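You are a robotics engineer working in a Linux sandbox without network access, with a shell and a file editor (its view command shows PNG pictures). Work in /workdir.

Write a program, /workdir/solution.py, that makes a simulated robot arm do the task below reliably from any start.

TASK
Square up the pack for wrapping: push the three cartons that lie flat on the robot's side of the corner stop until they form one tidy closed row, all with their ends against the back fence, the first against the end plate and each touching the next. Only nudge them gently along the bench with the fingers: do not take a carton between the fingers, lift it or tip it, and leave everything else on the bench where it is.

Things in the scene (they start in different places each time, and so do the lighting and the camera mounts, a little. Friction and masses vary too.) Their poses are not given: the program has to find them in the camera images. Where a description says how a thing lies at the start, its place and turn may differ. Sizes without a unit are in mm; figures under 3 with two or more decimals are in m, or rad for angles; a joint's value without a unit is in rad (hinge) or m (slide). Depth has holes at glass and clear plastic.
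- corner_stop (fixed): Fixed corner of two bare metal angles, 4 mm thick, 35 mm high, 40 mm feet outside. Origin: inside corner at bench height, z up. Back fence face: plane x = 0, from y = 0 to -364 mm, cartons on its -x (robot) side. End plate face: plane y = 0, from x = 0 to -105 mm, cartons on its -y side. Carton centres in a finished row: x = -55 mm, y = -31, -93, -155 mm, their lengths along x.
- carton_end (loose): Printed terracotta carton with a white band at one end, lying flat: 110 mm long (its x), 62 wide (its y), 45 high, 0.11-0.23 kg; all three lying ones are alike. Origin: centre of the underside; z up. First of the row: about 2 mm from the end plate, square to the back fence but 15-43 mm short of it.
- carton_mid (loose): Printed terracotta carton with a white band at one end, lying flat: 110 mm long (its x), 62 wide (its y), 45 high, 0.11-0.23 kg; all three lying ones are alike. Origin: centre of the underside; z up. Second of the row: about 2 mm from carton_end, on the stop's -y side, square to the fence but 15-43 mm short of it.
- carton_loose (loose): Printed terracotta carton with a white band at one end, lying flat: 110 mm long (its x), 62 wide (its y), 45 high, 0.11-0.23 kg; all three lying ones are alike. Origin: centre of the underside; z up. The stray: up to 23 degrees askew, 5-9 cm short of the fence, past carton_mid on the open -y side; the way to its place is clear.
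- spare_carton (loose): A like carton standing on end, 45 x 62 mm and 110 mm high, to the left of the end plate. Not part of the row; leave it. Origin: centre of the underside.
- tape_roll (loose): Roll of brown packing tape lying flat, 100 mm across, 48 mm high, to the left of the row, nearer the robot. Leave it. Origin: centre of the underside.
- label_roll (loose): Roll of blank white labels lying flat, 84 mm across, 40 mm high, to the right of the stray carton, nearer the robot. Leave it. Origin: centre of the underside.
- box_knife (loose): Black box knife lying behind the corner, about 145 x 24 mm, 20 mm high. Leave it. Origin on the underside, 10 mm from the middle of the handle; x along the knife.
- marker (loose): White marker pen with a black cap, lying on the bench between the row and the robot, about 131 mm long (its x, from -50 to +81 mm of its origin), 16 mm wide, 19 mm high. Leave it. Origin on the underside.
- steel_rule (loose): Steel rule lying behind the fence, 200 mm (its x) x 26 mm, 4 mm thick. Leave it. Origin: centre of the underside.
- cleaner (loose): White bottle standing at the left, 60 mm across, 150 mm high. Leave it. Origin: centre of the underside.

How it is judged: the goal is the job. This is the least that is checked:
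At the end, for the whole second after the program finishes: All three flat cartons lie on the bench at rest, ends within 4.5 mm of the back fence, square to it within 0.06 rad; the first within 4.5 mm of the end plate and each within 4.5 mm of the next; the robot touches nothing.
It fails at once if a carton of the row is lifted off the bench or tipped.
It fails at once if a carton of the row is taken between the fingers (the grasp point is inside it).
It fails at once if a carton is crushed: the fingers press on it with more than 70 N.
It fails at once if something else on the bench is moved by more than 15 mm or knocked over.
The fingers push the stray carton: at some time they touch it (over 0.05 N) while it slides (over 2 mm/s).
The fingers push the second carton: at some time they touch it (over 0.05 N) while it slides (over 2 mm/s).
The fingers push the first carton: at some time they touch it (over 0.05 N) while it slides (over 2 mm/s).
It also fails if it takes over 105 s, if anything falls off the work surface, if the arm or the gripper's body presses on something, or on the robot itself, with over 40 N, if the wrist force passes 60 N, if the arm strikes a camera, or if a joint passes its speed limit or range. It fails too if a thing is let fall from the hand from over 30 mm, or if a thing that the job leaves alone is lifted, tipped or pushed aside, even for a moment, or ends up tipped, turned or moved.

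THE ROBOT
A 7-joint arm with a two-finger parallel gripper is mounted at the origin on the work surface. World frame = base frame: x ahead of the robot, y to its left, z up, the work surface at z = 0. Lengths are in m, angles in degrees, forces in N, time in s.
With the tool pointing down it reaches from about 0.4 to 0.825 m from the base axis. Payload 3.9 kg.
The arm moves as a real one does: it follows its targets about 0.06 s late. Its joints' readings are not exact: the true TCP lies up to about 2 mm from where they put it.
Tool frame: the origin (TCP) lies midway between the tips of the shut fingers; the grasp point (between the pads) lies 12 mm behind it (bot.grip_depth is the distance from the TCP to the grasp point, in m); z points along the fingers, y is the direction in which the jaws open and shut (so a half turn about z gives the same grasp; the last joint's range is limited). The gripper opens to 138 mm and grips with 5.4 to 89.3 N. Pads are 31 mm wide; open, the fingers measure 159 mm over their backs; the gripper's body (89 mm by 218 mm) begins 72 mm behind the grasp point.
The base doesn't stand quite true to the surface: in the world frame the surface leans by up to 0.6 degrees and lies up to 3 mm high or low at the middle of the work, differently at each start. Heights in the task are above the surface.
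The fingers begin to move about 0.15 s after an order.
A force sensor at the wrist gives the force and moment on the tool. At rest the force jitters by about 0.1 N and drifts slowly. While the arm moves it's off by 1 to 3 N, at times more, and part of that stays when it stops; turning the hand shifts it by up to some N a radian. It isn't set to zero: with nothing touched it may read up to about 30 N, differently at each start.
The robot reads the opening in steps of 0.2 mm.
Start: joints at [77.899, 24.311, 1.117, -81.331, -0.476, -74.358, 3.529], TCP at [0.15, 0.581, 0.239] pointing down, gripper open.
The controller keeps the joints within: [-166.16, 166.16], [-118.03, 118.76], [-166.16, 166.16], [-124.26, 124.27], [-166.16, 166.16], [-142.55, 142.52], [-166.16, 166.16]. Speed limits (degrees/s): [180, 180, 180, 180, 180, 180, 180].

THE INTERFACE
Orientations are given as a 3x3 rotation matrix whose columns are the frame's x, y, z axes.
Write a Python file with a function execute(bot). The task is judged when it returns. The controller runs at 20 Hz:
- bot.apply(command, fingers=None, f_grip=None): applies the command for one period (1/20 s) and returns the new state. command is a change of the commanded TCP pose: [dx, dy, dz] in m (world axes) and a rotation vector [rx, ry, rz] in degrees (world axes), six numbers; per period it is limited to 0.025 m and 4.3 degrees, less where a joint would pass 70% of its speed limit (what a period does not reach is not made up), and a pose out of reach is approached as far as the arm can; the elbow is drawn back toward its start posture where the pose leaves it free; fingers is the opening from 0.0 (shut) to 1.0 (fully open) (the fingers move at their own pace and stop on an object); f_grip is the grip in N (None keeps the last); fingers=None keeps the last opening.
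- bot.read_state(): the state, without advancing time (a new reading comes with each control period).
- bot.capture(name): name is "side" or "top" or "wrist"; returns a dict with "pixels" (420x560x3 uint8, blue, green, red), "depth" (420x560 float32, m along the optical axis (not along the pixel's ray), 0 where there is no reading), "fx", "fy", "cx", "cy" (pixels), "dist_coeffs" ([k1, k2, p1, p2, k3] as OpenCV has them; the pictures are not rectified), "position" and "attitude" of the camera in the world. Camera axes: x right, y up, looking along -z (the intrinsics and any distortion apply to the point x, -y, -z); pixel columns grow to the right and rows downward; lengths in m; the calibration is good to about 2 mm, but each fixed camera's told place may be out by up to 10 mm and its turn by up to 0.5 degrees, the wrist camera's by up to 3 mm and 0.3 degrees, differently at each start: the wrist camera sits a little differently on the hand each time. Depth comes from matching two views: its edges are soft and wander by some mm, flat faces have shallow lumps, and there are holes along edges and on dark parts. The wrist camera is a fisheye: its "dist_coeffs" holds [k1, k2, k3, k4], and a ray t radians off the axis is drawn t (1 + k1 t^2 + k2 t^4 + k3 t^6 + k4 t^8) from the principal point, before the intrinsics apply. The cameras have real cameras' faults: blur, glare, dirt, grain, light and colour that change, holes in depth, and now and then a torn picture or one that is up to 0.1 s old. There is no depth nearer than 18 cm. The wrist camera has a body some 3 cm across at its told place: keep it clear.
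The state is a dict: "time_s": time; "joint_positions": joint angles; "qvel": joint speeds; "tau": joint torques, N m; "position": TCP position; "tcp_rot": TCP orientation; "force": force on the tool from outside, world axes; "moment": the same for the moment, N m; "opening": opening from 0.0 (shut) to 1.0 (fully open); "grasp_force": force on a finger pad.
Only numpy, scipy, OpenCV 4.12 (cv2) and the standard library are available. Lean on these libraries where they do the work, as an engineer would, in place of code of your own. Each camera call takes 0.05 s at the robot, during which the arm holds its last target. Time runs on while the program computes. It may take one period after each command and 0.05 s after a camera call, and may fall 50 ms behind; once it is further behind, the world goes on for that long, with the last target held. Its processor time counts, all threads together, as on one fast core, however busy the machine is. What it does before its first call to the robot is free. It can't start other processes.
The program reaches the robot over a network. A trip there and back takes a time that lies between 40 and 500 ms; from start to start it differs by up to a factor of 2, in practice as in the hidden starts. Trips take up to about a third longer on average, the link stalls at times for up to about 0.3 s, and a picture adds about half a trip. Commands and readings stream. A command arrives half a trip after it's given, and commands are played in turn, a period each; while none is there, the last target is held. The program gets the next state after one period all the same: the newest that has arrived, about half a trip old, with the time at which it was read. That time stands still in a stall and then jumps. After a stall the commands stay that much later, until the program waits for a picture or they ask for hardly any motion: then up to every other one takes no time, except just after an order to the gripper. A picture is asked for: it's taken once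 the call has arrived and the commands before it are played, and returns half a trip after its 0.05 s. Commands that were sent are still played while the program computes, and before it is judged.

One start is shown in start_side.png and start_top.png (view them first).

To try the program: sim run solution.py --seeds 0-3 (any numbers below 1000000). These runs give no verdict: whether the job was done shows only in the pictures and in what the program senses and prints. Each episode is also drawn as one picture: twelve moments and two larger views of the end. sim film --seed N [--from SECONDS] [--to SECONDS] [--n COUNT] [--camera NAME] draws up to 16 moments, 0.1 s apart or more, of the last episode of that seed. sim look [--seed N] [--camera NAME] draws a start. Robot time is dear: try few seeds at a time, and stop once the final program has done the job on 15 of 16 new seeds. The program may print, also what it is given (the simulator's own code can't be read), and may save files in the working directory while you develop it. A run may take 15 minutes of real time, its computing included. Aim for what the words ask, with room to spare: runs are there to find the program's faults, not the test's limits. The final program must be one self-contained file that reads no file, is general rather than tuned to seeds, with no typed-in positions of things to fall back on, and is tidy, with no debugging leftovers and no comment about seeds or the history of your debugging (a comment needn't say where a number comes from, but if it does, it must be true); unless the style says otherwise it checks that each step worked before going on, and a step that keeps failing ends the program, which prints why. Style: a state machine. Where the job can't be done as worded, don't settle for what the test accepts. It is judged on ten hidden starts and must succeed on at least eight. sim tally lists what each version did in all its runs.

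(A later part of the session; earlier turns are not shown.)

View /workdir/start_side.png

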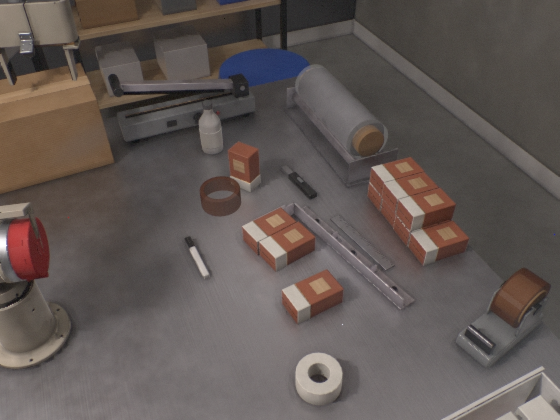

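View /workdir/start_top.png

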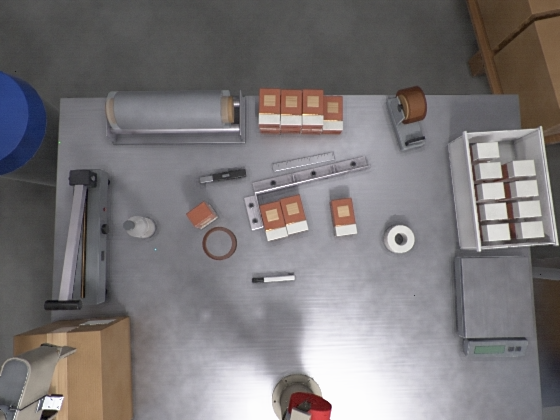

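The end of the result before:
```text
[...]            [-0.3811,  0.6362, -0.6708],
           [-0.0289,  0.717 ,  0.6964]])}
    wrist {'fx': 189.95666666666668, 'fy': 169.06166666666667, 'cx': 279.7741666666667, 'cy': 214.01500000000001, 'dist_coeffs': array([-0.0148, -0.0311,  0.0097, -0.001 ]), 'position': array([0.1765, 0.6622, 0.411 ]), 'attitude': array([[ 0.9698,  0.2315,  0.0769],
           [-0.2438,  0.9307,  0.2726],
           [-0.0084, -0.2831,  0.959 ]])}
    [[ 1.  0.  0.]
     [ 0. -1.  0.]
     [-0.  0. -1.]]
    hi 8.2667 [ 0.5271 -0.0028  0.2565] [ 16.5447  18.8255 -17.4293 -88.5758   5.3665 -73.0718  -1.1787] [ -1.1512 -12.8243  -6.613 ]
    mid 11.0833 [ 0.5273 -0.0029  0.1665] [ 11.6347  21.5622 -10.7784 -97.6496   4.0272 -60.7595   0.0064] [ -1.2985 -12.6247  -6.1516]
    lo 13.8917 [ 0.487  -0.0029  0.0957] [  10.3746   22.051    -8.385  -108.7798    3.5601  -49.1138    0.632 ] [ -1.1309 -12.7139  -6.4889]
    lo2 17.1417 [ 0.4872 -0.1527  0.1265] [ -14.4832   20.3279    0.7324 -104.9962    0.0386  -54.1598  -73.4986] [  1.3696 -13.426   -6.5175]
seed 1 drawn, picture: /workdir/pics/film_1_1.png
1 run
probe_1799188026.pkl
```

```bash
cd /workdir; cat > v.py <<'E'
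import pickle,glob,cv2,numpy as np
D=pickle.load(open(sorted(glob.glob('data/probe*'))[-1],'rb'))
def dv(d,a,b): 
    o=cv2.applyColorMap(np.uint8(np.clip((d-a)/(b-a),0,1)*255),cv2.COLORMAP_TURBO);o[d==0]=0;return o
W=[c for t,n,c,s in D if n=='wrist' and t!='start'];S=[c for t,n,c,s in D if n=='side' and t!='start']
cv2.imwrite('m.png',np.vstack([np.hstack([w['pixels'],dv(w['depth'],.15,.5),s['pixels']]) for w,s in zip(W,S)]))
for t,n,c,s in D:
    if n=='wrist': print(s['tcp_rot'].T@(c['position']-s['position']))
E
python3 v.py
```

View /workdir/m.png

View /workdir/pics/film_1_1.png

```text
[ 0.08258348  0.01278289 -0.17930827]
[ 0.08256154  0.0127956  -0.1793156 ]
[ 0.08249283  0.01278981 -0.17927338]
[ 0.08258387  0.01279063 -0.17930797]
[ 0.08258284  0.01279242 -0.17930933]
```

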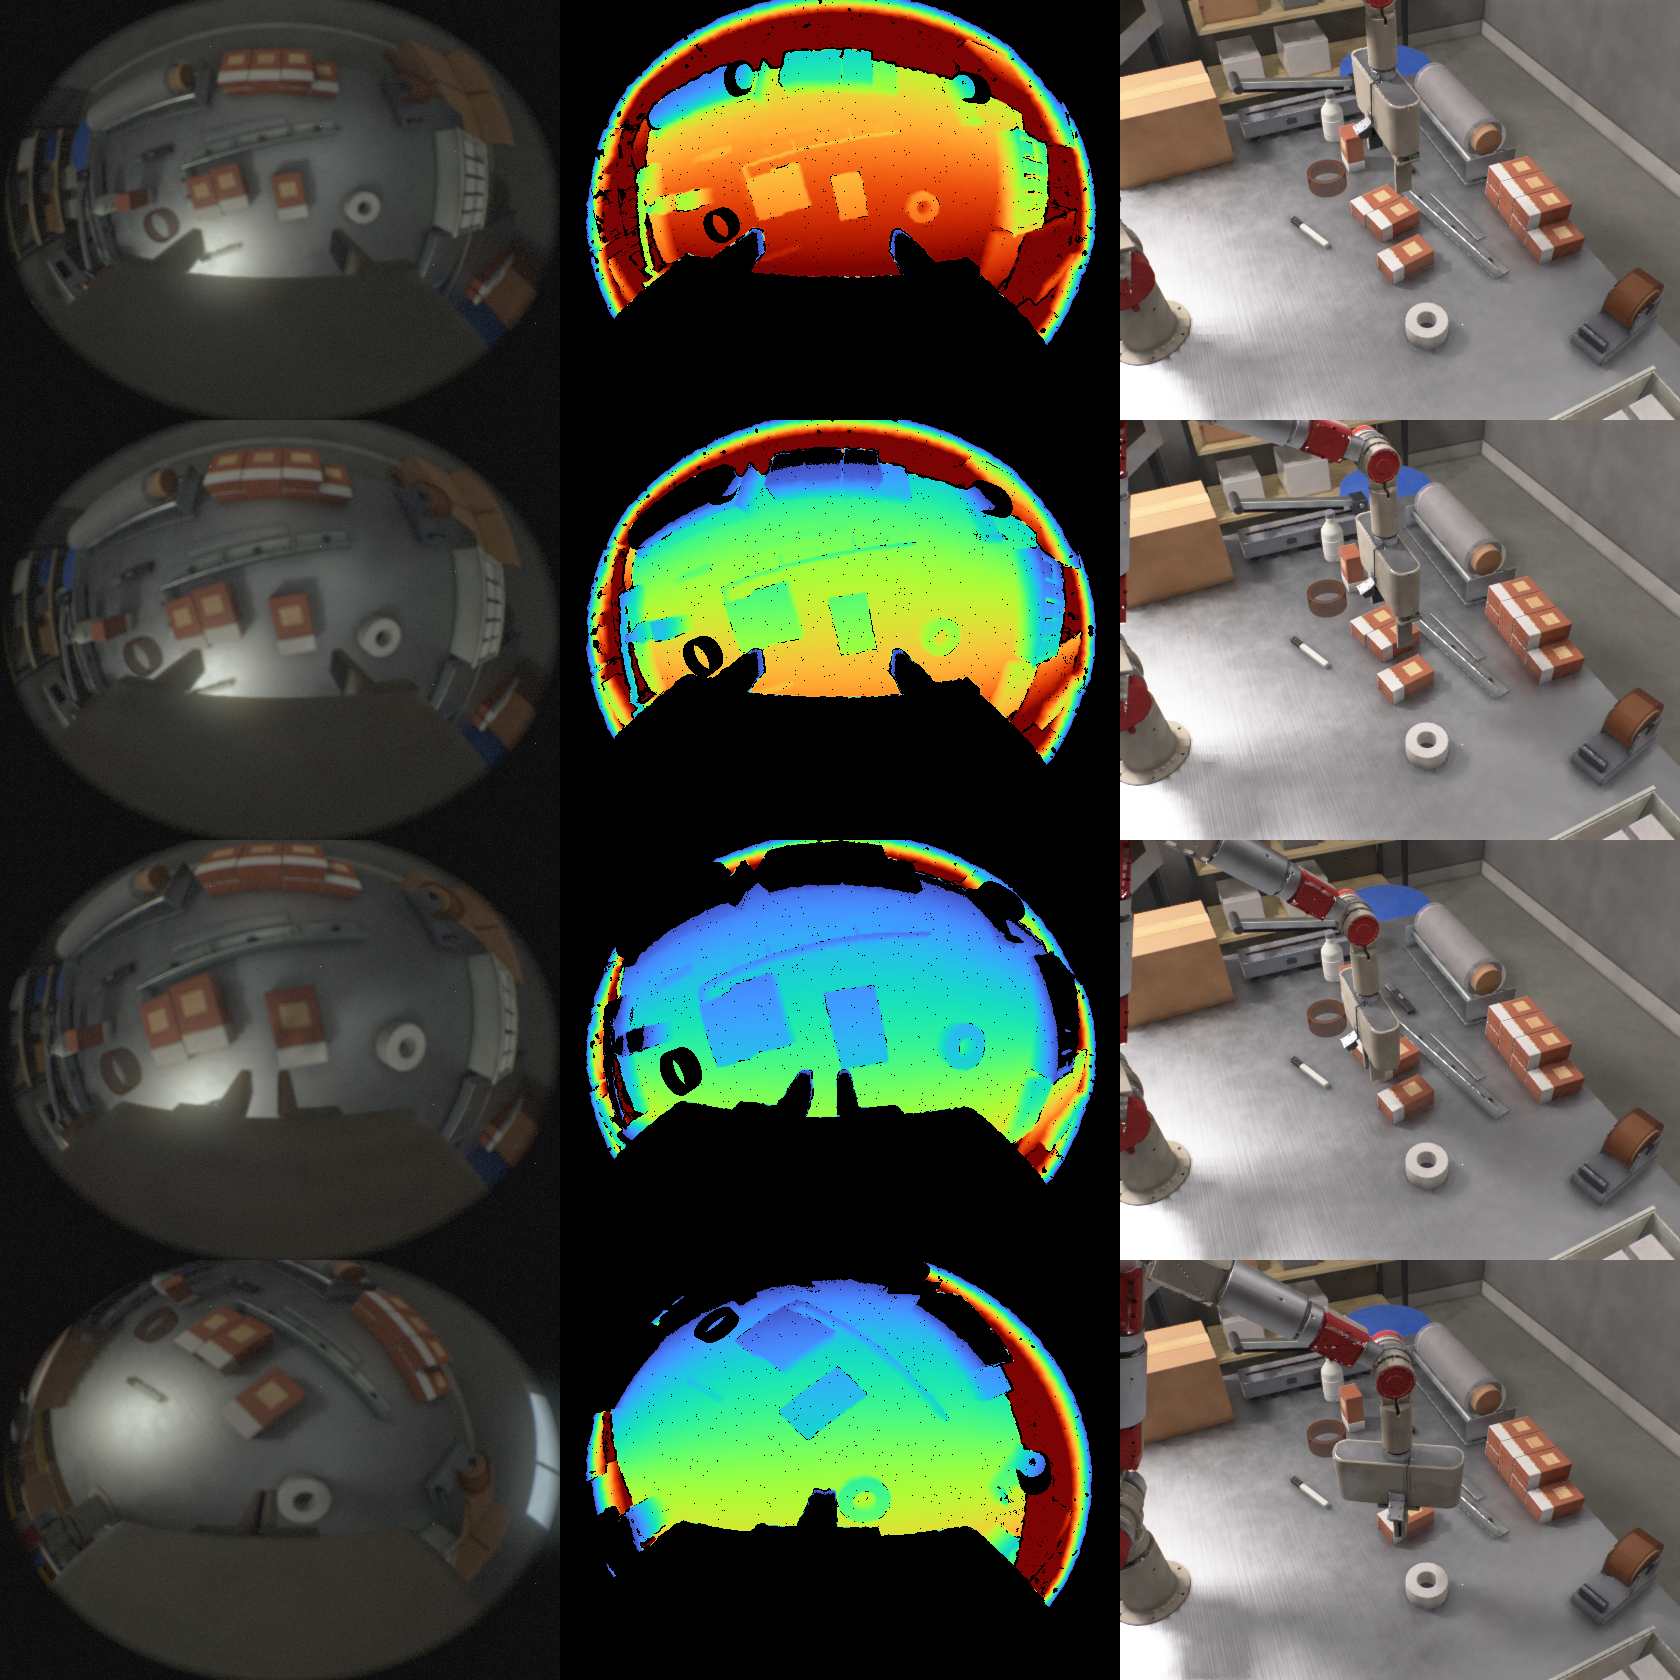

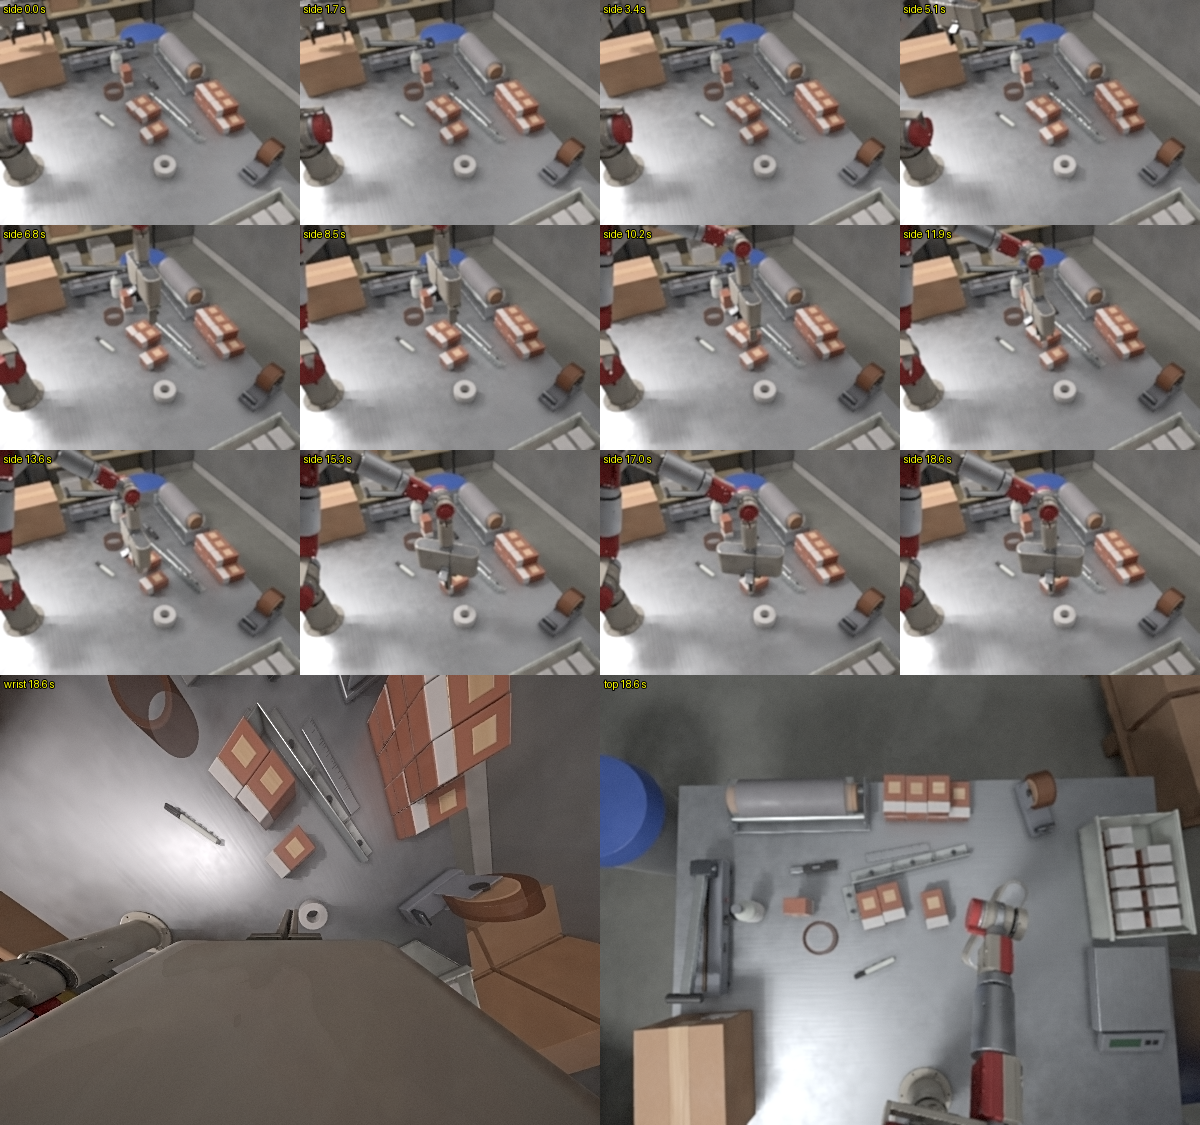

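```bash
cd /workdir; cat > v2.py <<'E'
import pickle,glob,cv2,numpy as np
np.set_printoptions(precision=4,suppress=True)
D=pickle.load(open(sorted(glob.glob('data/probe*'))[-1],'rb'))
def cloud(c):
    K=np.array([[c['fx'],0,c['cx']],[0,c['fy'],c['cy']],[0,0,1]])
    uv=np.stack(np.meshgrid(np.arange(560.),np.arange(420.)),-1).reshape(-1,1,2)
    d=np.array(c['dist_coeffs'])
    n=(cv2.fisheye.undistortPoints(uv,K,d) if len(d)==4 else cv2.undistortPoints(uv,K,d)).reshape(-1,2)
    z=c['depth'].ravel();ok=(z>0)&(abs(n).max(1)<3)
    P=np.c_[n[:,0],-n[:,1],-np.ones(len(n))]*z[:,None]@np.array(c['attitude']).T+c['position']
    return P[ok],c['pixels'].reshape(-1,3)[ok]
if __name__=='__main__':
  O=[]
  for t,n,c,s in D[2:4]+[d for d in D if d[1]=='wrist' and d[0]!='start']:
    P,C=cloud(c)
    m=(P[:,0]>.3)&(P[:,0]<.8)&(abs(P[:,1])<.35);P=P[m];C=C[m]
    A=np.c_[P[:,:2]-[.55,0],np.ones(len(P))];k=abs(P[:,2])<.02
    for th in(.006,.004,.003):
        w=np.linalg.lstsq(A[k],P[k,2],rcond=None)[0];h=P[:,2]-A@w;k=abs(h)<th
    print(t,n,w,h[k].std(),np.median(h[(h>.038)&(h<.055)]), s['tcp_rot'][:,2])
    im=np.zeros((500,700,3),np.uint8)
    col=cv2.applyColorMap(np.uint8(np.clip((h+.005)/.06,0,1)*255)[:,None],cv2.COLORMAP_TURBO)[:,0]
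    for i in np.argsort(h): cv2.circle(im,(int((.35-P[i,1])*1000),int((.8-P[i,0])*1000)),1 if n=='wrist' else 2,col[i].tolist(),-1)
    O.append(im)
  cv2.imwrite('m.png',np.vstack([np.hstack(O[i:i+2]) for i in(0,2,4)]))
  S=[c['pixels'] for t,n,c,s in D if n=='side']
  W=[c['pixels'] for t,n,c,s in D if n=='wrist']
  z=lambda a:cv2.resize(a,(600,600),interpolation=cv2.INTER_CUBIC)
  cv2.imwrite('m2.png',np.vstack([np.hstack([z(S[0][:110,:110]),z(S[2][90:200,210:320]),z(S[5][250:360,220:330])]),np.hstack([z(W[2][180:340,130:290]*2),z(W[3][200:300,210:310]),z(W[4][200:300,210:310]*2)])]))
E
python3 v2.py
```

View /workdir/m.png

View /workdir/m2.png

```text
start top [-0.0091  0.0084  0.0017] 0.0016417724904969181 0.04354372314224581 [-0.0088 -0.0043 -1.    ]
start side [-0.0126 -0.001  -0.005 ] 0.0016021154530474965 0.04480995306782755 [-0.0088 -0.0043 -1.    ]
hi wrist [-0.0066  0.0031 -0.0028] 0.0010431199385617575 0.045093379417241224 [ 0.007  -0.0072 -0.9999]
mid wrist [-0.0066  0.0034 -0.002 ] 0.0009922108875628096 0.04511217975061763 [ 0.0078 -0.0072 -0.9999]
lo wrist [-0.0063  0.0033 -0.0014] 0.0009299499261027816 0.04522668273107172 [ 0.006  -0.0075 -1.    ]
lo2 wrist [-0.0075  0.0005 -0.0017] 0.0009165624142761572 0.04511491629566959 [ 0.01    0.0027 -0.9999]
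```

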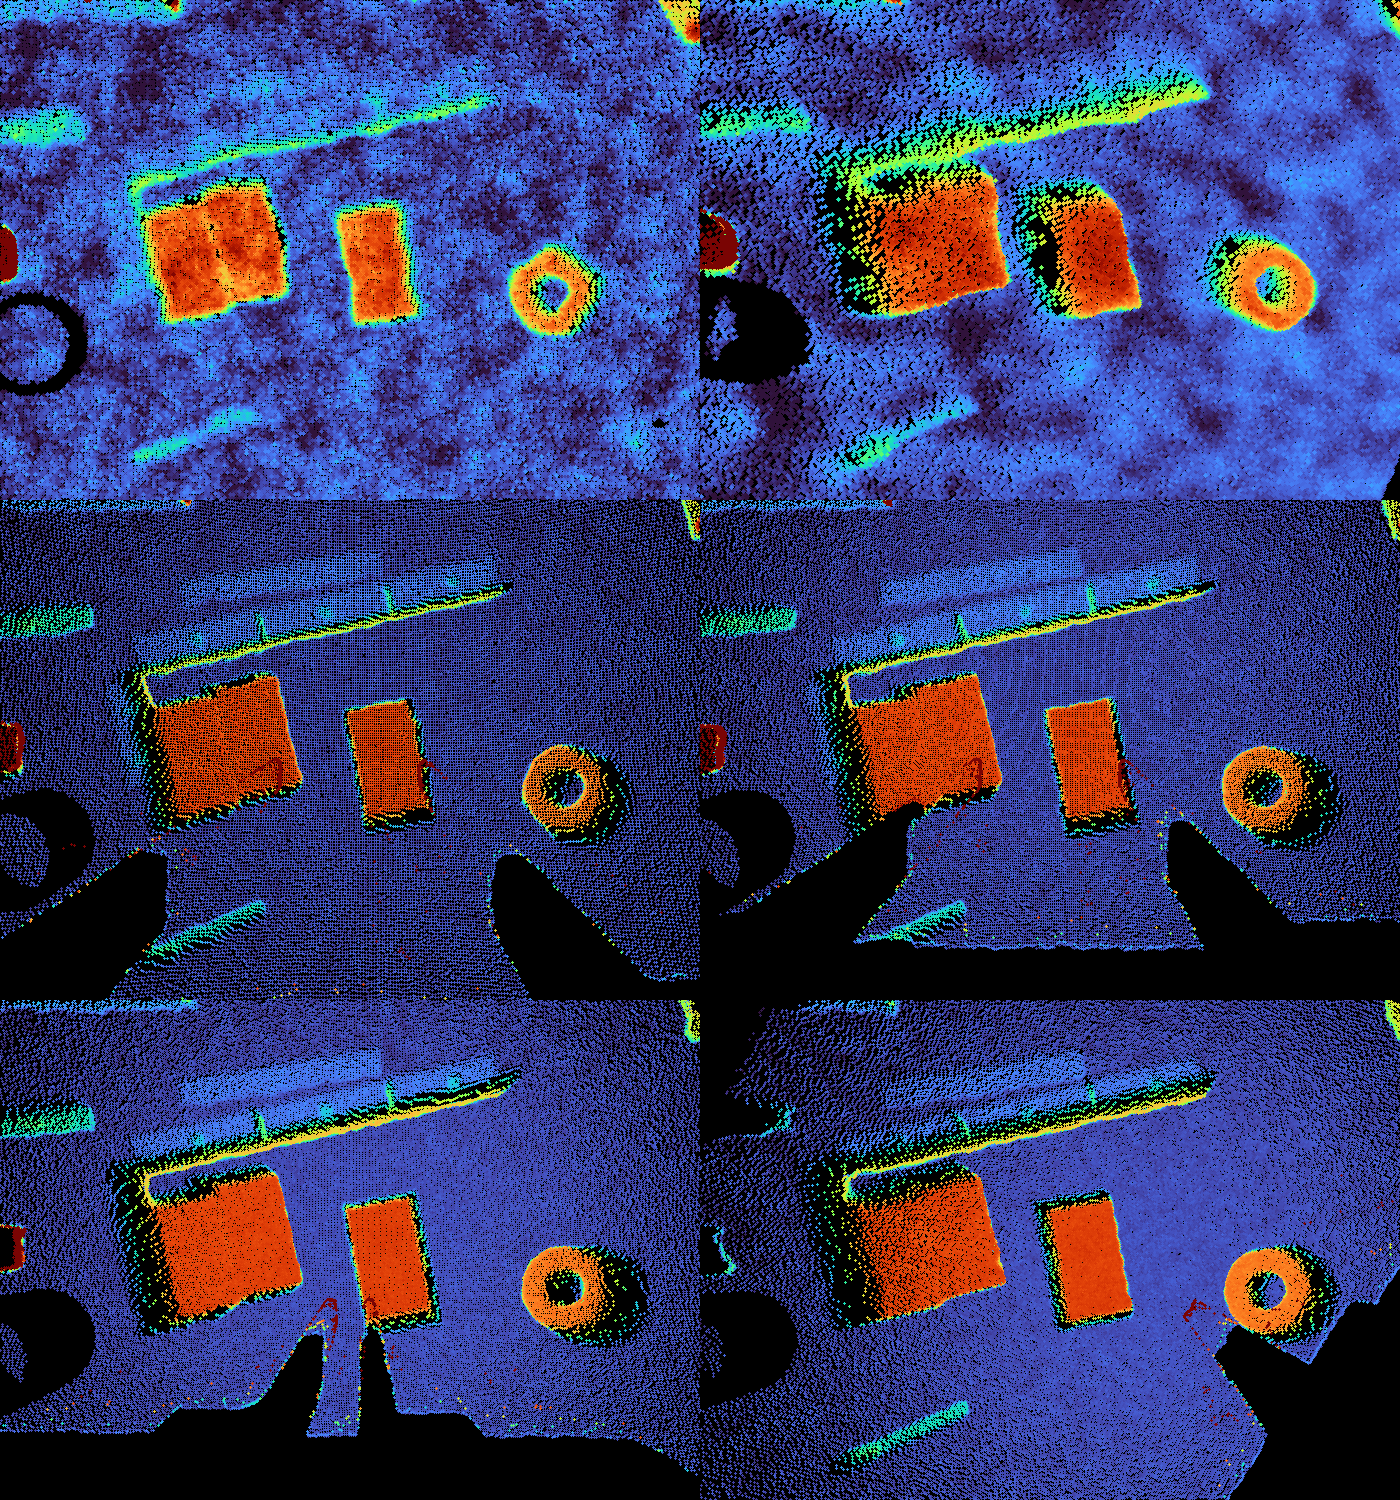

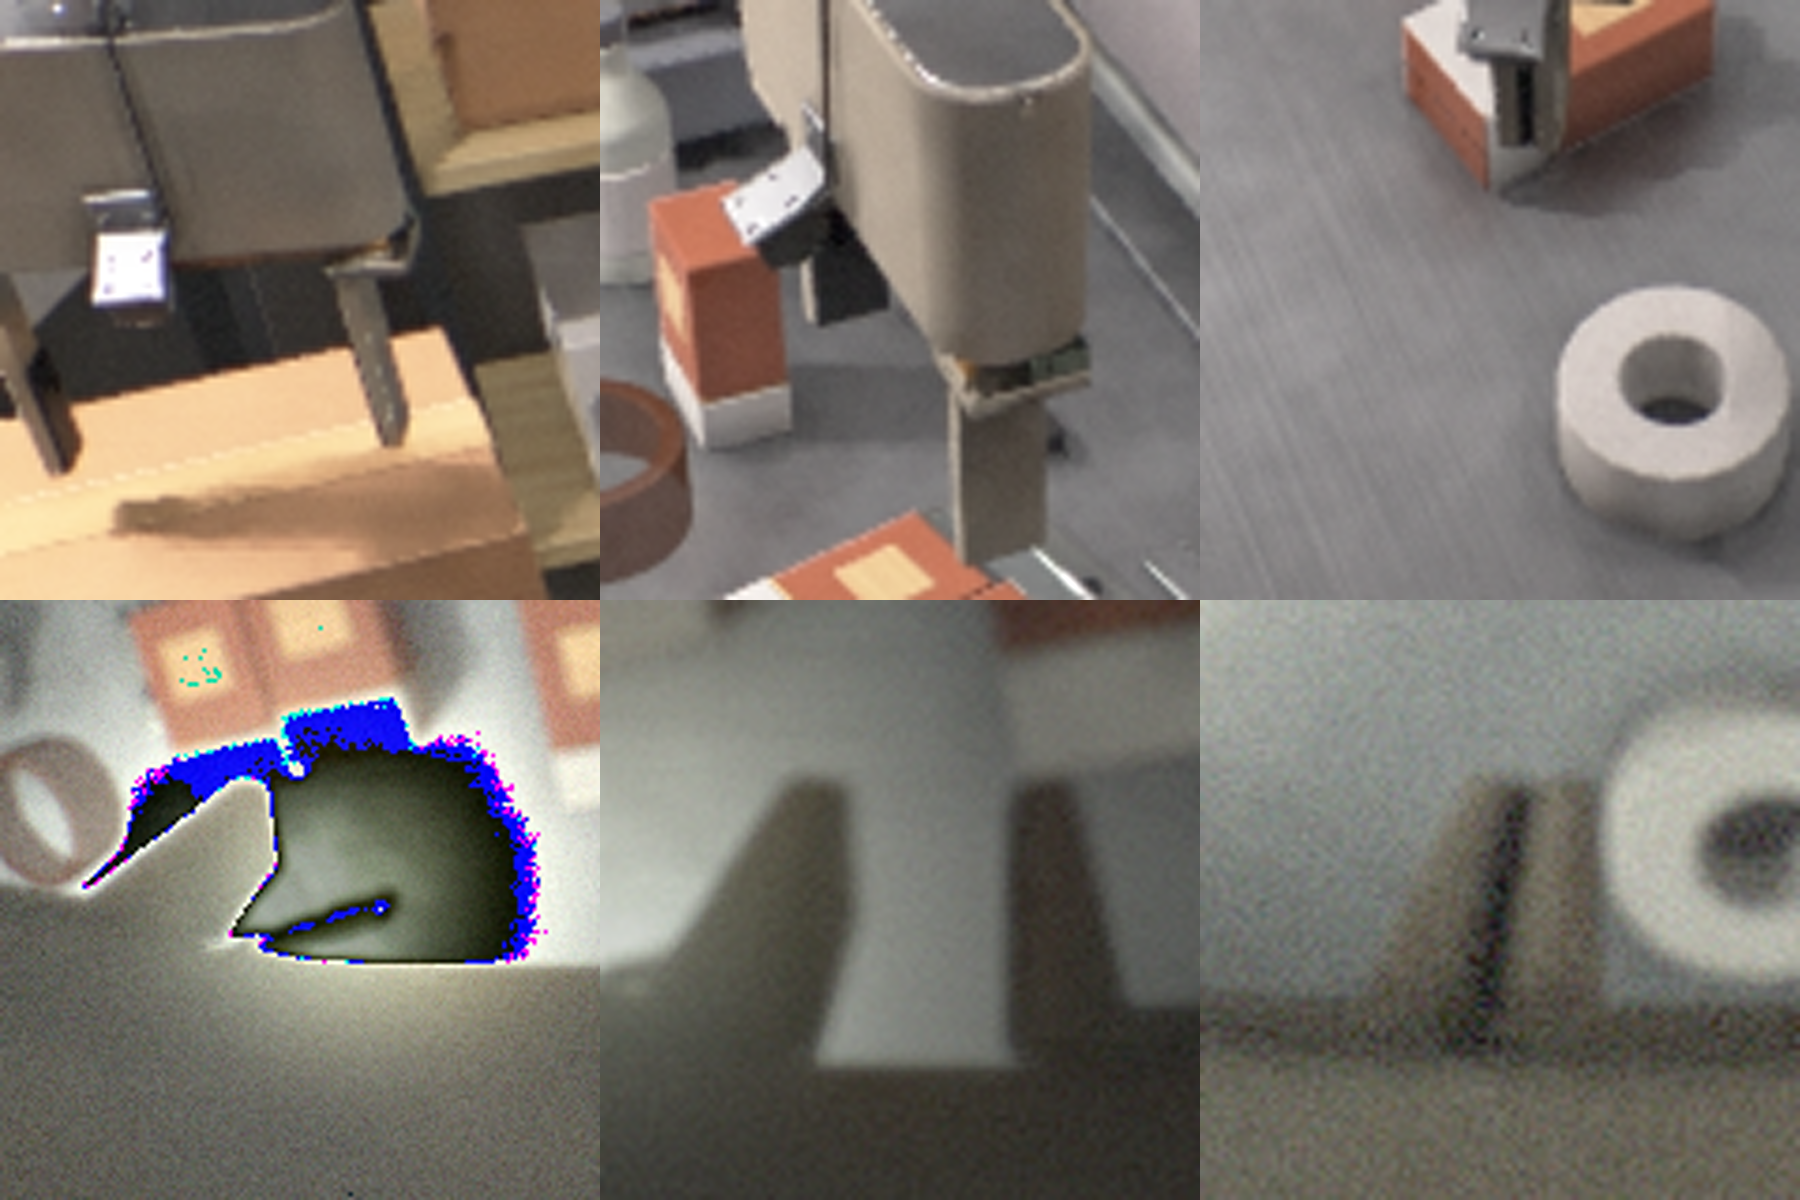

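```bash
cd /workdir; cat > solution.py <<'E'
"""Square three flat cartons into a closed row in the corner stop, by pushing only.

The fingers, held apart by less than a carton's width, are a two-point pusher
acting along the tool's x axis. The top camera finds the work roughly, the wrist
camera's depth measures it before and after every push, and the wrist force
tells when a carton has come up against its stop.

    LOCATE -> SURVEY -> PLAN -> APPROACH -> SLIDE -> SEAT -> RETREAT -> SURVEY ...
                         '-> DONE                       any state -> FAILED

Units are m, rad, N and s. A planar pose is (x, y, yaw).
"""
from collections import Counter
from dataclasses import dataclass
from enum import Enum, auto

import cv2
import numpy as np
from scipy.optimize import least_squares
from scipy.spatial.transform import Rotation

# Cartons and corner stop
NAMES = ("first", "second", "stray")
LENGTH, WIDTH, HEIGHT = 0.110, 0.062, 0.045
FENCE_LENGTH = 0.364
START_PLATE_GAP = 0.002

# Robot
PERIOD = 0.05
FULL_OPENING = 0.138
FINGER_HALF_WIDTH, FINGER_THICKNESS = 0.0155, 0.0105
BODY_HALF_SIZE, BODY_ABOVE_TCP = (0.0445, 0.109), 0.083
REACH = (0.40, 0.825)

# Motion; heights are those of the TCP above the bench
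TRANSIT_HEIGHT, LOOK_HEIGHT, HOVER_HEIGHT, PUSH_HEIGHT = 0.29, 0.115, 0.070, 0.014
TRAVEL_SPEED, DESCENT_SPEED, SLIDE_SPEED, SEAT_SPEED = 0.25, 0.06, 0.03, 0.005
TURN_SPEED = np.radians(50)
END_OPENING, SIDE_OPENING = 0.020, 0.046
STANDOFF = 0.012            # from fingers to carton when the hand comes down
SEAT_BEFORE = 0.005         # the slow part of a push starts this far short of the stop
SEAT_BEYOND = 0.010         # and gives up this far past it
SEAT_LEAD = 0.0015          # most travel ordered but not yet read back while seating
SEAT_FORCE, ROW_FORCE, BUMP_FORCE = 7.0, 10.0, 14.0

# Checks
GAP_TOLERANCE, YAW_TOLERANCE = 0.0025, 0.025
MAX_TRIES = 3
LAST_PUSH_START = 88.0
CELL = 0.001


class Failure(Exception):
    """The job cannot go on."""


class BadPicture(Exception):
    """A picture did not show what it should; another one may."""


# ---------------------------------------------------------------- geometry

def heading(yaw):
    return np.array([np.cos(yaw), np.sin(yaw)])


def rot2(yaw):
    return np.column_stack([heading(yaw), heading(yaw + np.pi / 2)])


def to_local(pose, points):
    return (points - pose[:2]) @ rot2(pose[2])


def compose(pose, local):
    return np.r_[pose[:2] + rot2(pose[2]) @ local[:2], pose[2] + local[2]]


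def box_distance(pose, half_size, points):
    """Signed distance of points from a rectangle, negative inside."""
    q = np.abs(to_local(pose, points)) - half_size
    return np.linalg.norm(np.maximum(q, 0), axis=1) + np.minimum(q.max(axis=1), 0)


def tool_down(yaw):
    return Rotation.from_euler("xz", [np.pi, yaw])


# -------------------------------------------------------------- perception

class Scan:
    """A depth picture as points on the bench: xy, height above it, and colour."""

    def __init__(self, shot):
        rows, cols = np.nonzero(shot["depth"] > 0)
        matrix = np.array([[shot["fx"], 0, shot["cx"]], [0, shot["fy"], shot["cy"]], [0, 0, 1]])
        central = np.hypot((cols - shot["cx"]) / shot["fx"], (rows - shot["cy"]) / shot["fy"]) < 1.1
        rows, cols = rows[central], cols[central]
        if len(rows) < 5000:
            raise BadPicture("hardly any depth")
        coeffs = np.asarray(shot["dist_coeffs"], float)
        undistort = cv2.fisheye.undistortPoints if len(coeffs) == 4 else cv2.undistortPoints
        rays = undistort(np.c_[cols, rows].astype(float)[:, None], matrix, coeffs)[:, 0]
        points = np.c_[rays, np.ones(len(rays))] * [1, -1, -1] * shot["depth"][rows, cols, None]
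        points = points @ np.asarray(shot["attitude"]).T + shot["position"]
        radius = np.hypot(points[:, 0], points[:, 1])
        ahead = ((radius > REACH[0] - 0.1) & (radius < REACH[1] + 0.05)
                 & (points[:, 0] > np.abs(points[:, 1])))
        points = points[ahead]
        self.xy = points[:, :2]
        self.colour = shot["pixels"][rows[ahead], cols[ahead]].astype(float)
        self.plane = self._fit_bench(points[::5])
        self.height = points[:, 2] - self.bench_z(self.xy)

    @staticmethod
    def _fit_bench(points):
        design = np.c_[points[:, :2], np.ones(len(points))]
        plane = np.zeros(3)
        for band in (0.03, 0.012, 0.006, 0.004, 0.003):
            flat = np.abs(points[:, 2] - design @ plane) < band
            if flat.sum() < 500:
                raise BadPicture("bench not seen")
            plane = np.linalg.lstsq(design[flat], points[flat, 2], rcond=None)[0]
        return plane

    def bench_z(self, xy):
        return xy @ self.plane[:2] + self.plane[2]


@dataclass
class Patch:
    """A connected terracotta area at the height of a flat carton's top."""
    cells: np.ndarray
    outline: np.ndarray

    @property
    def cartons(self):
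        return len(self.cells) * CELL ** 2 / (LENGTH * WIDTH)


def find_patches(scan, band, bridge):
    """Patches within `band` of carton height; gaps under `bridge` cells are filled."""
    top = np.abs(scan.height - HEIGHT) < band
    if top.sum() < 200:
        raise BadPicture("nothing at carton height")
    origin = scan.xy[top].min(axis=0) - 0.02
    ij = np.round((scan.xy[top] - origin) / CELL).astype(int)
    mask = np.zeros(ij.max(axis=0) + 20, np.uint8)
    mask[ij[:, 0], ij[:, 1]] = 1
    kernel = cv2.getStructuringElement(cv2.MORPH_ELLIPSE, (bridge, bridge))
    mask = cv2.morphologyEx(cv2.morphologyEx(mask, cv2.MORPH_CLOSE, kernel), cv2.MORPH_OPEN, kernel)
    blue, green, red = scan.colour[top].T
    reddish = red > 1.2 * np.maximum(blue, green)
    patches = []
    for contour in cv2.findContours(mask, cv2.RETR_EXTERNAL, cv2.CHAIN_APPROX_NONE)[0]:
        if cv2.contourArea(contour) * CELL ** 2 < 0.6 * LENGTH * WIDTH:
            continue
        filled = cv2.drawContours(np.zeros_like(mask), [contour], 0, 1, cv2.FILLED) > 0
        if reddish[filled[ij[:, 0], ij[:, 1]]].mean() > 0.15:
            patches.append(Patch(np.argwhere(filled) * CELL + origin,
                                 contour[:, 0, ::-1] * CELL + origin))
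    return patches


def find_pair(patches):
    """Centre of the two cartons that start side by side."""
    pairs = [p for p in patches if 1.45 < p.cartons < 3.4]
    if not pairs:
        raise BadPicture("no two cartons side by side")
    return min((p.cells.mean(axis=0) for p in pairs), key=np.linalg.norm)


def find_fence(scan, patches):
    """A frame on the fence's face in front of the pair of cartons, x into the fence."""
    pair = find_pair(patches)
    points = scan.xy[(scan.height > 0.010) & (scan.height < 0.032)]
    points = points[np.linalg.norm(points - pair, axis=1) < FENCE_LENGTH]
    for patch in patches:
        centre, size, angle = cv2.minAreaRect(patch.outline.astype(np.float32))
        box = np.r_[centre, np.radians(angle)]
        points = points[box_distance(box, np.array(size) / 2, points) > 0.010]

    # The fence is the best supported line just beyond the pair.
    bearing = np.arctan2(pair[1], pair[0])
    yaws = bearing + np.radians(np.arange(-45, 45, 0.5))
    edges = np.arange(LENGTH / 2, LENGTH / 2 + 0.07, 0.004)
    votes = np.array([np.histogram((points - pair) @ heading(yaw), edges)[0] for yaw in yaws])
    i, j = np.unravel_index(votes.argmax(), votes.shape)
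    frame = np.r_[pair + edges[j:j + 2].mean() * heading(yaws[i]), yaws[i]]

    # Its face is the near side of that line; depth smears out behind it.
    local = to_local(frame, points)
    local = local[np.abs(local[:, 0]) < 0.012]
    strip = np.floor(local[:, 1] / 0.01)
    strips = [local[strip == k] for k in np.unique(strip)]
    face = np.array([(np.percentile(s[:, 0], 25), s[:, 1].mean()) for s in strips if len(s) >= 5])
    if len(face) < 15:
        raise BadPicture("back fence not seen")
    fit = least_squares(lambda p: p[0] + p[1] * face[:, 1] - face[:, 0], [0, 0],
                        loss="soft_l1", f_scale=0.0005)
    if np.median(np.abs(fit.fun)) > 0.0015:
        raise BadPicture("back fence does not look straight")
    return compose(frame, np.array([fit.x[0], 0, -np.arctan(fit.x[1])]))


def find_cartons(patches, frame):
    """Poses of the three cartons in a frame on the fence, in the order of the row."""
    guesses, outlines = [], []
    for patch in patches:
        cells = to_local(frame, patch.cells)
        x, y = cells.mean(axis=0)
        if not (-0.25 < x < 0 and -FENCE_LENGTH < y < 2 * WIDTH):
            continue
        outlines.append(to_local(frame, patch.outline[::2]))
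        for part in np.array_split(cells[np.argsort(cells[:, 1])], round(patch.cartons)):
            cov = np.cov(part.T)
            guesses.append([*part.mean(axis=0), np.arctan2(2 * cov[0, 1], cov[0, 0] - cov[1, 1]) / 2])
    if len(guesses) != 3:
        raise BadPicture(f"{len(guesses)} flat cartons seen instead of 3")
    guess = np.r_[np.ravel(sorted(guesses, key=lambda pose: -pose[1])), 0]
    outline = np.vstack(outlines)

    def residuals(params):
        """The last parameter is how far the soft depth edges shrink the tops."""
        poses = params[:9].reshape(3, 3)
        distance = np.min([box_distance(p, (LENGTH / 2, WIDTH / 2), outline) for p in poses], axis=0)
        overlap = np.maximum(WIDTH + np.diff(poses[:, 1]), 0)
        return np.r_[distance + params[9], 10 * overlap, 0.3 * (params - guess)[1:9:3]]

    fit = least_squares(residuals, guess, loss="soft_l1", f_scale=0.001,
                        x_scale=[1, 1, 20] * 3 + [1], max_nfev=30)
    if np.percentile(np.abs(fit.fun), 90) > 0.003 or abs(fit.x[9]) > 0.004:
        raise BadPicture("the outlines do not fit three flat cartons")
    return fit.x[:9].reshape(3, 3)


# ------------------------------------------------------------------ motion

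class Arm:
    """Moves the downward tool; `target` is the commanded (x, y, z, yaw)."""

    def __init__(self, bot):
        self.bot = bot
        self.state = bot.read_state()
        self.opening = FULL_OPENING
        self.force_zero = np.array(self.state["force"])
        self.adopt_reading()

    @property
    def position(self):
        return np.asarray(self.state["position"])

    @property
    def force(self):
        return self.state["force"] - self.force_zero

    def adopt_reading(self):
        """Take the measured pose as the commanded one; for an arm at rest and free."""
        rotation = np.asarray(self.state["tcp_rot"])
        self.attitude = Rotation.from_matrix(rotation)
        self.target = np.r_[self.position, np.arctan2(rotation[1, 0], rotation[0, 0])]

    def step(self, target):
        attitude = tool_down(target[3])
        turn = (attitude * self.attitude.inv()).as_rotvec(degrees=True)
        command = np.r_[target[:3] - self.target[:3], turn]
        self.state = self.bot.apply(command, self.opening / FULL_OPENING)
        self.target, self.attitude = np.array(target), attitude

    def lead(self, direction):
        """How far the command is ahead of the newest reading."""
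        return (self.target[:3] - self.position) @ direction

    def line(self, goal, speed):
        """Targets along a smooth straight move at the given mean speed."""
        change = goal - self.target
        distance = np.linalg.norm(change[:3])
        duration = max(distance / speed, abs(change[3]) / TURN_SPEED, 2.5 * np.sqrt(distance), 0.2)
        u = np.linspace(0, 1, int(duration / PERIOD) + 2)[1:]
        return self.target + np.outer(3 * u ** 2 - 2 * u ** 3, change)

    def move(self, goal, speed=TRAVEL_SPEED):
        for target in self.line(goal, speed):
            self.step(target)

    def follow(self, targets, max_force, max_lead):
        """Follow targets, pausing when the readings lag; False if something resists."""
        for target in targets:
            change = target[:3] - self.target[:3]
            direction = change / max(np.linalg.norm(change), 1e-9)
            for _ in range(40):
                if -self.force @ direction > max_force or np.linalg.norm(self.force) > 2 * max_force:
                    return False
                if self.lead(direction) < max_lead:
                    break
                self.step(self.target)
            else:
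                return False
            self.step(target)
        return True

    def settle(self, tolerance=0.003):
        """Wait until the arm rests at its target, then zero the force reading."""
        recent = {}
        for _ in range(80):
            self.step(self.target)
            recent[self.state["time_s"]] = self.state
            last = list(recent.values())[-3:]
            if (len(last) == 3 and np.ptp([s["position"] for s in last], axis=0).max() < 0.0004
                    and np.abs(self.state["qvel"]).max() < 3
                    and np.linalg.norm(self.position - self.target[:3]) < tolerance
                    and abs(self.state["opening"] * FULL_OPENING - self.opening) < 0.002):
                self.force_zero = np.mean([s["force"] for s in last], axis=0)
                return
        raise Failure("the arm or the fingers did not come to rest where they were sent")


# ---------------------------------------------------------------- planning

@dataclass
class Push:
    """One push. `path` holds hand poses in the corner's frame, from first touch to the stop."""
    name: str
    path: np.ndarray
    opening: float
    seat_force: float

    @property
    def start(self):
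        return compose(self.path[0], np.array([-STANDOFF, 0, 0]))


def push_to_fence(index, pose):
    """Push a carton's rear end, steering it square on the way to the fence."""
    travel = max(-LENGTH / 2 - pose[0], 0.001)
    share = np.linspace(0, 1, 41)
    yaws = pose[2] * np.clip(1 - share / 0.75, 0, 1)
    ys = pose[1] + np.r_[0, np.cumsum(np.tan(yaws[1:]) * np.diff(share) * travel)]
    behind = np.array([-LENGTH / 2 - FINGER_HALF_WIDTH, 0, 0])
    path = [compose(carton, behind) for carton in np.c_[pose[0] + share * travel, ys, yaws]]
    return Push(f"{NAMES[index]} carton to the fence", np.array(path), END_OPENING, SEAT_FORCE)


def push_row_closed(pose):
    """Push the last carton's open side along the fence until the row meets the end plate."""
    goal = np.array([-LENGTH / 2, max(-2.5 * WIDTH, pose[1] + 0.001), 0])
    beside = np.array([0, -WIDTH / 2 - FINGER_HALF_WIDTH, np.pi / 2])
    path = [compose(carton, beside) for carton in np.linspace([goal[0], *pose[1:]], goal, 41)]
    return Push("row to the end plate", np.array(path), SIDE_OPENING, ROW_FORCE)


def fence_gaps(cartons):
    return -LENGTH / 2 - cartons[:, 0]


def row_slack(cartons):
    """The sum of the gaps along the row, that at the end plate included."""
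    return -2.5 * WIDTH - cartons[2, 1]


# ----------------------------------------------------------- state machine

class State(Enum):
    LOCATE = auto()
    SURVEY = auto()
    PLAN = auto()
    APPROACH = auto()
    SLIDE = auto()
    SEAT = auto()
    RETREAT = auto()
    DONE = auto()
    FAILED = auto()


class Job:
    def __init__(self, bot):
        self.bot = bot
        self.arm = Arm(bot)
        self.viewpoint = None       # hand target from which the row is measured
        self.corner = None          # the corner stop's pose in the world
        self.scan = None            # the newest wrist scan
        self.cartons = None         # carton poses in the corner's frame
        self.push = None
        self.tries = Counter()
        self.seated = set()         # pushes that were felt to end against their stop

    def run(self):
        handlers = {State.LOCATE: self.locate, State.SURVEY: self.survey, State.PLAN: self.plan,
                    State.APPROACH: self.approach, State.SLIDE: self.slide, State.SEAT: self.seat,
                    State.RETREAT: self.retreat}
        state = State.LOCATE
        while state in handlers:
            try:
                state = handlers[state]()
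            except Failure as reason:
                print(f"Failed in {state.name}: {reason}")
                state = State.FAILED

    def look(self, camera, interpret):
        """Interpret a scan, taking new pictures while they are unusable."""
        for _ in range(2 * MAX_TRIES):
            try:
                return interpret(Scan(self.bot.capture(camera)))
            except BadPicture as fault:
                reason = str(fault)
        raise Failure(f"{camera} camera: {reason}")

    def measure_corner(self, scan):
        """The end plate is mostly hidden, so its place is taken from the first carton."""
        patches = find_patches(scan, band=0.005, bridge=7)
        fence = find_fence(scan, patches)
        plate = find_cartons(patches, fence)[0, 1] + WIDTH / 2 + START_PLATE_GAP
        self.scan = scan
        return compose(fence, np.array([0, plate, 0]))

    def measure_cartons(self, scan):
        self.scan = scan
        return find_cartons(find_patches(scan, band=0.005, bridge=7), self.corner)

    def hand_target(self, pose, height):
        """Arm target for a hand pose in the corner's frame at a height above the bench."""
        world = compose(self.corner, pose)
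        return np.r_[world[:2], self.scan.bench_z(world[:2]) + height, world[2]]

    def obstruction(self, push):
        """What part of the hand would hit something else during a push, if any."""
        raised = self.scan.height > PUSH_HEIGHT - 0.005
        raised &= np.linalg.norm(self.scan.xy - self.viewpoint[:2], axis=1) > 0.06
        raised |= (self.scan.height > PUSH_HEIGHT - 0.005) & (self.scan.height < HEIGHT)
        points, height = to_local(self.corner, self.scan.xy[raised]), self.scan.height[raised]
        other = np.all([box_distance(c, (LENGTH / 2, WIDTH / 2), points) > 0.02
                        for c in self.cartons], axis=0)
        parts = (("fingers", (FINGER_HALF_WIDTH, push.opening / 2 + FINGER_THICKNESS), points[other]),
                 ("gripper's body", BODY_HALF_SIZE, points[height > PUSH_HEIGHT + BODY_ABOVE_TCP - 0.004]))
        for part, half_size, obstacles in parts:
            for pose in [push.start, *push.path[::8]]:
                if np.sum(box_distance(pose, half_size, obstacles) < 0.002) > 40:
                    return part
        return None

    def locate(self):
        """Find the cartons from above, bring the hand over them and measure the corner."""
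        arm = self.arm
        pair = self.look("top", lambda scan: find_pair(find_patches(scan, band=0.012, bridge=11)))
        arm.opening = END_OPENING
        arm.move(np.r_[arm.target[:2], TRANSIT_HEIGHT, arm.target[3]])
        over = compose(np.r_[pair, 0], np.array([-0.08, -WIDTH, 0]))
        arm.move(np.r_[over[:2], TRANSIT_HEIGHT - 0.05, over[2]])
        arm.move(np.r_[over[:2], LOOK_HEIGHT + 0.02, over[2]])
        arm.settle(tolerance=0.03)
        arm.adopt_reading()
        self.corner = self.look("wrist", self.measure_corner)

        # The corner and the cartons are measured from one place, so camera errors cancel.
        self.viewpoint = self.hand_target(np.array([-0.19, -0.14, 0]), LOOK_HEIGHT)
        arm.move(self.viewpoint)
        arm.settle()
        self.corner = self.look("wrist", self.measure_corner)
        return State.SURVEY

    def survey(self):
        self.arm.move(self.viewpoint)
        self.arm.settle()
        self.cartons = self.look("wrist", self.measure_cartons)
        return State.PLAN

    def next_push(self):
        """The first push that is not yet both felt and seen to have worked."""
        gaps = fence_gaps(self.cartons)
        # Of the pair, the one that sticks out goes first: there is more room behind it.
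        for index in (*np.argsort(-gaps[:2]), 2):
            push = push_to_fence(index, self.cartons[index])
            if push.name not in self.seated or gaps[index] > GAP_TOLERANCE:
                return push
        push = push_row_closed(self.cartons[2])
        if (push.name not in self.seated or row_slack(self.cartons) > GAP_TOLERANCE
                or np.abs(self.cartons[:, 2]).max() > YAW_TOLERANCE):
            return push
        return None

    def plan(self):
        self.push = push = self.next_push()
        status = (f"fence gaps {np.round(1000 * fence_gaps(self.cartons), 1)} mm, "
                  f"slack along the row {1000 * row_slack(self.cartons):.1f} mm, "
                  f"skew {np.round(self.cartons[:, 2], 3)} rad")
        if push is None:
            print(f"Row closed: {status}")
            return State.DONE
        if self.tries[push.name] == MAX_TRIES:
            raise Failure(f"could not push the {push.name} in {MAX_TRIES} tries; {status}")
        if self.arm.state["time_s"] > LAST_PUSH_START:
            raise Failure(f"no time left to push the {push.name}; {status}")
        self.tries[push.name] += 1
        part = self.obstruction(push)
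        if part:
            print(f"No room for the {part} to push the {push.name}")
            return State.SURVEY
        return State.APPROACH

    def approach(self):
        """Lower the fingers beside the face that is to be pushed."""
        arm, push = self.arm, self.push
        arm.opening = push.opening
        arm.move(self.hand_target(push.start, HOVER_HEIGHT))
        arm.settle()
        descent = arm.line(self.hand_target(push.start, PUSH_HEIGHT), DESCENT_SPEED)
        if not arm.follow(descent, BUMP_FORCE, max_lead=0.025):
            print(f"Touched something on the way down to push the {push.name}")
            return State.RETREAT
        arm.settle()
        return State.SLIDE

    def slide(self):
        """Push along the planned path to just short of the stop."""
        poses = np.vstack([self.push.start, self.push.path])
        along = np.r_[0, np.cumsum(np.linalg.norm(np.diff(poses[:, :2], axis=0), axis=1))]
        length = along[-1] - SEAT_BEFORE
        stations = np.linspace(0, length, int(length / (SLIDE_SPEED * PERIOD)) + 2)[1:]
        poses = np.column_stack([np.interp(stations, along, column) for column in poses.T])
        targets = [self.hand_target(pose, PUSH_HEIGHT) for pose in poses]
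        if not self.arm.follow(targets, BUMP_FORCE, max_lead=0.012):
            print(f"Met resistance early while pushing the {self.push.name}")
            return State.RETREAT
        return State.SEAT

    def seat(self):
        """Creep on until the stop pushes back."""
        arm, push = self.arm, self.push
        targets = [self.hand_target(compose(push.path[-1], np.array([x, 0, 0])), PUSH_HEIGHT)
                   for x in np.arange(-SEAT_BEFORE, SEAT_BEYOND, SEAT_SPEED * PERIOD)[1:]]
        if arm.follow(targets, push.seat_force, SEAT_LEAD):
            print(f"Felt no stop while pushing the {push.name}")
            self.seated.discard(push.name)
        else:
            self.seated.add(push.name)
        return State.RETREAT

    def retreat(self):
        """Back off the carton before rising, so that the fingers cannot drag it up."""
        arm = self.arm
        arm.move(arm.target - np.r_[STANDOFF * heading(arm.target[3]), 0, 0])
        arm.move(np.r_[arm.target[:2], self.scan.bench_z(arm.target[:2]) + HOVER_HEIGHT, arm.target[3]])
        arm.opening = END_OPENING
        return State.SURVEY


def execute(bot):
    Job(bot).run()
E
cat > t1.py <<'E'
from solution import *
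import pickle,glob,time
np.set_printoptions(precision=4,suppress=True)
D=pickle.load(open(sorted(glob.glob('data/probe*'))[-1],'rb'))
for t,n,c,s in D:
    t0=time.process_time()
    try:
        if n=='top' and t=='start':
            p=find_patches(Scan(c),.012,11);print([q.cartons for q in p],find_pair(p))
        if n=='wrist' and t!='start':
            sc=Scan(c);p=find_patches(sc,.005,7);f=find_fence(sc,p);print(t,[q.cartons for q in p],f);print(find_cartons(p,f),time.process_time()-t0)
    except BadPicture as e: print(t,e)
E
python3 t1.py
```

```text
[1.845307917888563, 0.8162756598240469] [0.5477 0.1351]
[1.8733137829912023, 0.813049853372434] [0.5478 0.134 ]
[1.8510263929618769, 0.8161290322580645] [0.5476 0.1333]
hi [1.906891495601173, 0.8972140762463343] [0.6388 0.141  0.223 ]
[[-0.0899  0.0341  0.0113]
 [-0.0837 -0.0328  0.0113]
 [-0.1345 -0.1522 -0.0387]] 0.217959687
mid [1.9523460410557183, 0.9274193548387097] [0.6383 0.1398 0.2256]
[[-0.089   0.0352 -0.0263]
 [-0.0838 -0.0322  0.0059]
 [-0.1344 -0.1512 -0.0339]] 0.2160455579999998
lo [2.015542521994135, 0.9828445747800587] [0.6374 0.1417 0.2293]
[[-0.0894  0.0321  0.0002]
 [-0.0824 -0.033  -0.0045]
 [-0.1349 -0.1531 -0.0333]] 0.08949103600000008
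lo2 [1.9868035190615836, 0.9724340175953079] [0.637  0.1369 0.2237]
[[-0.0893  0.0336  0.0141]
 [-0.0837 -0.0318  0.0266]
 [-0.1344 -0.1511 -0.045 ]] 0.0867593470000001
```

```bash
cd /workdir; cat > wrap.txt <<'E'


import pickle, time as _t
class Rec:
    def __init__(s,bot): s.bot=bot; s.log=[]; s.shots=[]; s.tag='init'; s.job=None
    def read_state(s): return s.bot.read_state()
    def apply(s,c,f=None):
        st=s.bot.apply(c,f); a=s.job.arm
        s.log.append((s.tag,a.target+np.r_[c[:3],0],st,a.force_zero)); return st
    def capture(s,n):
        c=s.bot.capture(n); s.shots.append((s.tag,n,c)); return c
def execute(bot):
    np.set_printoptions(precision=4,suppress=True,linewidth=200)
    r=Rec(bot); j=Job(r); r.job=j; cnt=[0]
    def wrap(n):
        f=getattr(j,n)
        def g():
            if n=='approach': cnt[0]+=1
            r.tag=(cnt[0],n); o=f()
            if n=='locate': print('corner',j.corner)
            if n=='survey': print('t=%.1f'%j.arm.state['time_s'],'gaps',np.round(1000*fence_gaps(j.cartons),1),'y',np.round(1000*j.cartons[:,1],1),'yaw',np.round(j.cartons[:,2],3))
            if n=='retreat':
                L=[l for l in r.log if l[0][0]==cnt[0] and l[0][1] in('slide','seat','retreat')]
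                if L:
                    e=compose(j.corner,j.push.path[-1])
                    print('   ',j.push.name,'peakF %.1f'%max(np.linalg.norm(l[2]['force']-l[3]) for l in L),'slideF %.1f'%max([0]+[np.linalg.norm(l[2]['force']-l[3]) for l in L if l[0][1]=='slide']),'past stop %.1f'%(1000*max(to_local(e,l[2]['position'][:2])[0] for l in L)))
            return o
        setattr(j,n,g)
    for n in 'locate survey plan approach slide seat retreat'.split(): wrap(n)
    try: j.run()
    finally:
        fn='data/run_%d.pkl'%(_t.time()*1000); print(fn)
        pickle.dump(dict(log=r.log,shots=r.shots,corner=j.corner),open(fn,'wb'))
E
sim tally; cat solution.py wrap.txt > dev.py; sim run dev.py --seeds 3
```

```text
version 1, probe.py: 1 runs, on seeds 1; peak wrist force 4 N, highest fall 0 mm, largest shift of a thing to be left alone 0 mm
The program as it stands hasn't run.
seed 3: ran (67.27 s, 0.07 s of it while the program computed)
  peaks (forces smoothed over 0.04 s; joint_speed as a share of its limit): {'wrist_N': 10.45, 'joint_speed': 0.41}
  printed:
    corner [0.6304 0.0917 0.1146]
    t=9.7 gaps [39.4 21.8 75. ] y [ -33.7  -98.  -232.8] yaw [-0.004  0.004  0.364]
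        first carton to the fence peakF 9.4 slideF 2.4 past stop 1.1
    t=21.9 gaps [-1.2 21.9 74.8] y [ -33.9  -98.  -232.9] yaw [ 0.001 -0.007  0.367]
        second carton to the fence peakF 8.6 slideF 1.0 past stop 0.9
    t=33.5 gaps [-1.1 -0.8 75.1] y [ -34.1  -98.8 -233. ] yaw [0.002 0.01  0.359]
        stray carton to the fence peakF 10.5 slideF 1.7 past stop 0.7
    t=47.2 gaps [-1.2 -1.1 -1. ] y [ -34.2  -98.8 -223.3] yaw [0.005 0.017 0.001]
        row to the end plate peakF 4.7 slideF 1.1 past stop -1.4
    t=65.3 gaps [-1.  -0.6 -0.4] y [ -31.7  -93.7 -155.9] yaw [ 0.004  0.002 -0.001]
    Row closed: fence gaps [-1.  -0.6 -0.4] mm, slack along the row 0.9 mm, skew [ 0.004  0.002 -0.001] rad
    data/run_1799188608260.pkl
seed 3 drawn, picture: /workdir/pics/film_2_3.png
1 run
```

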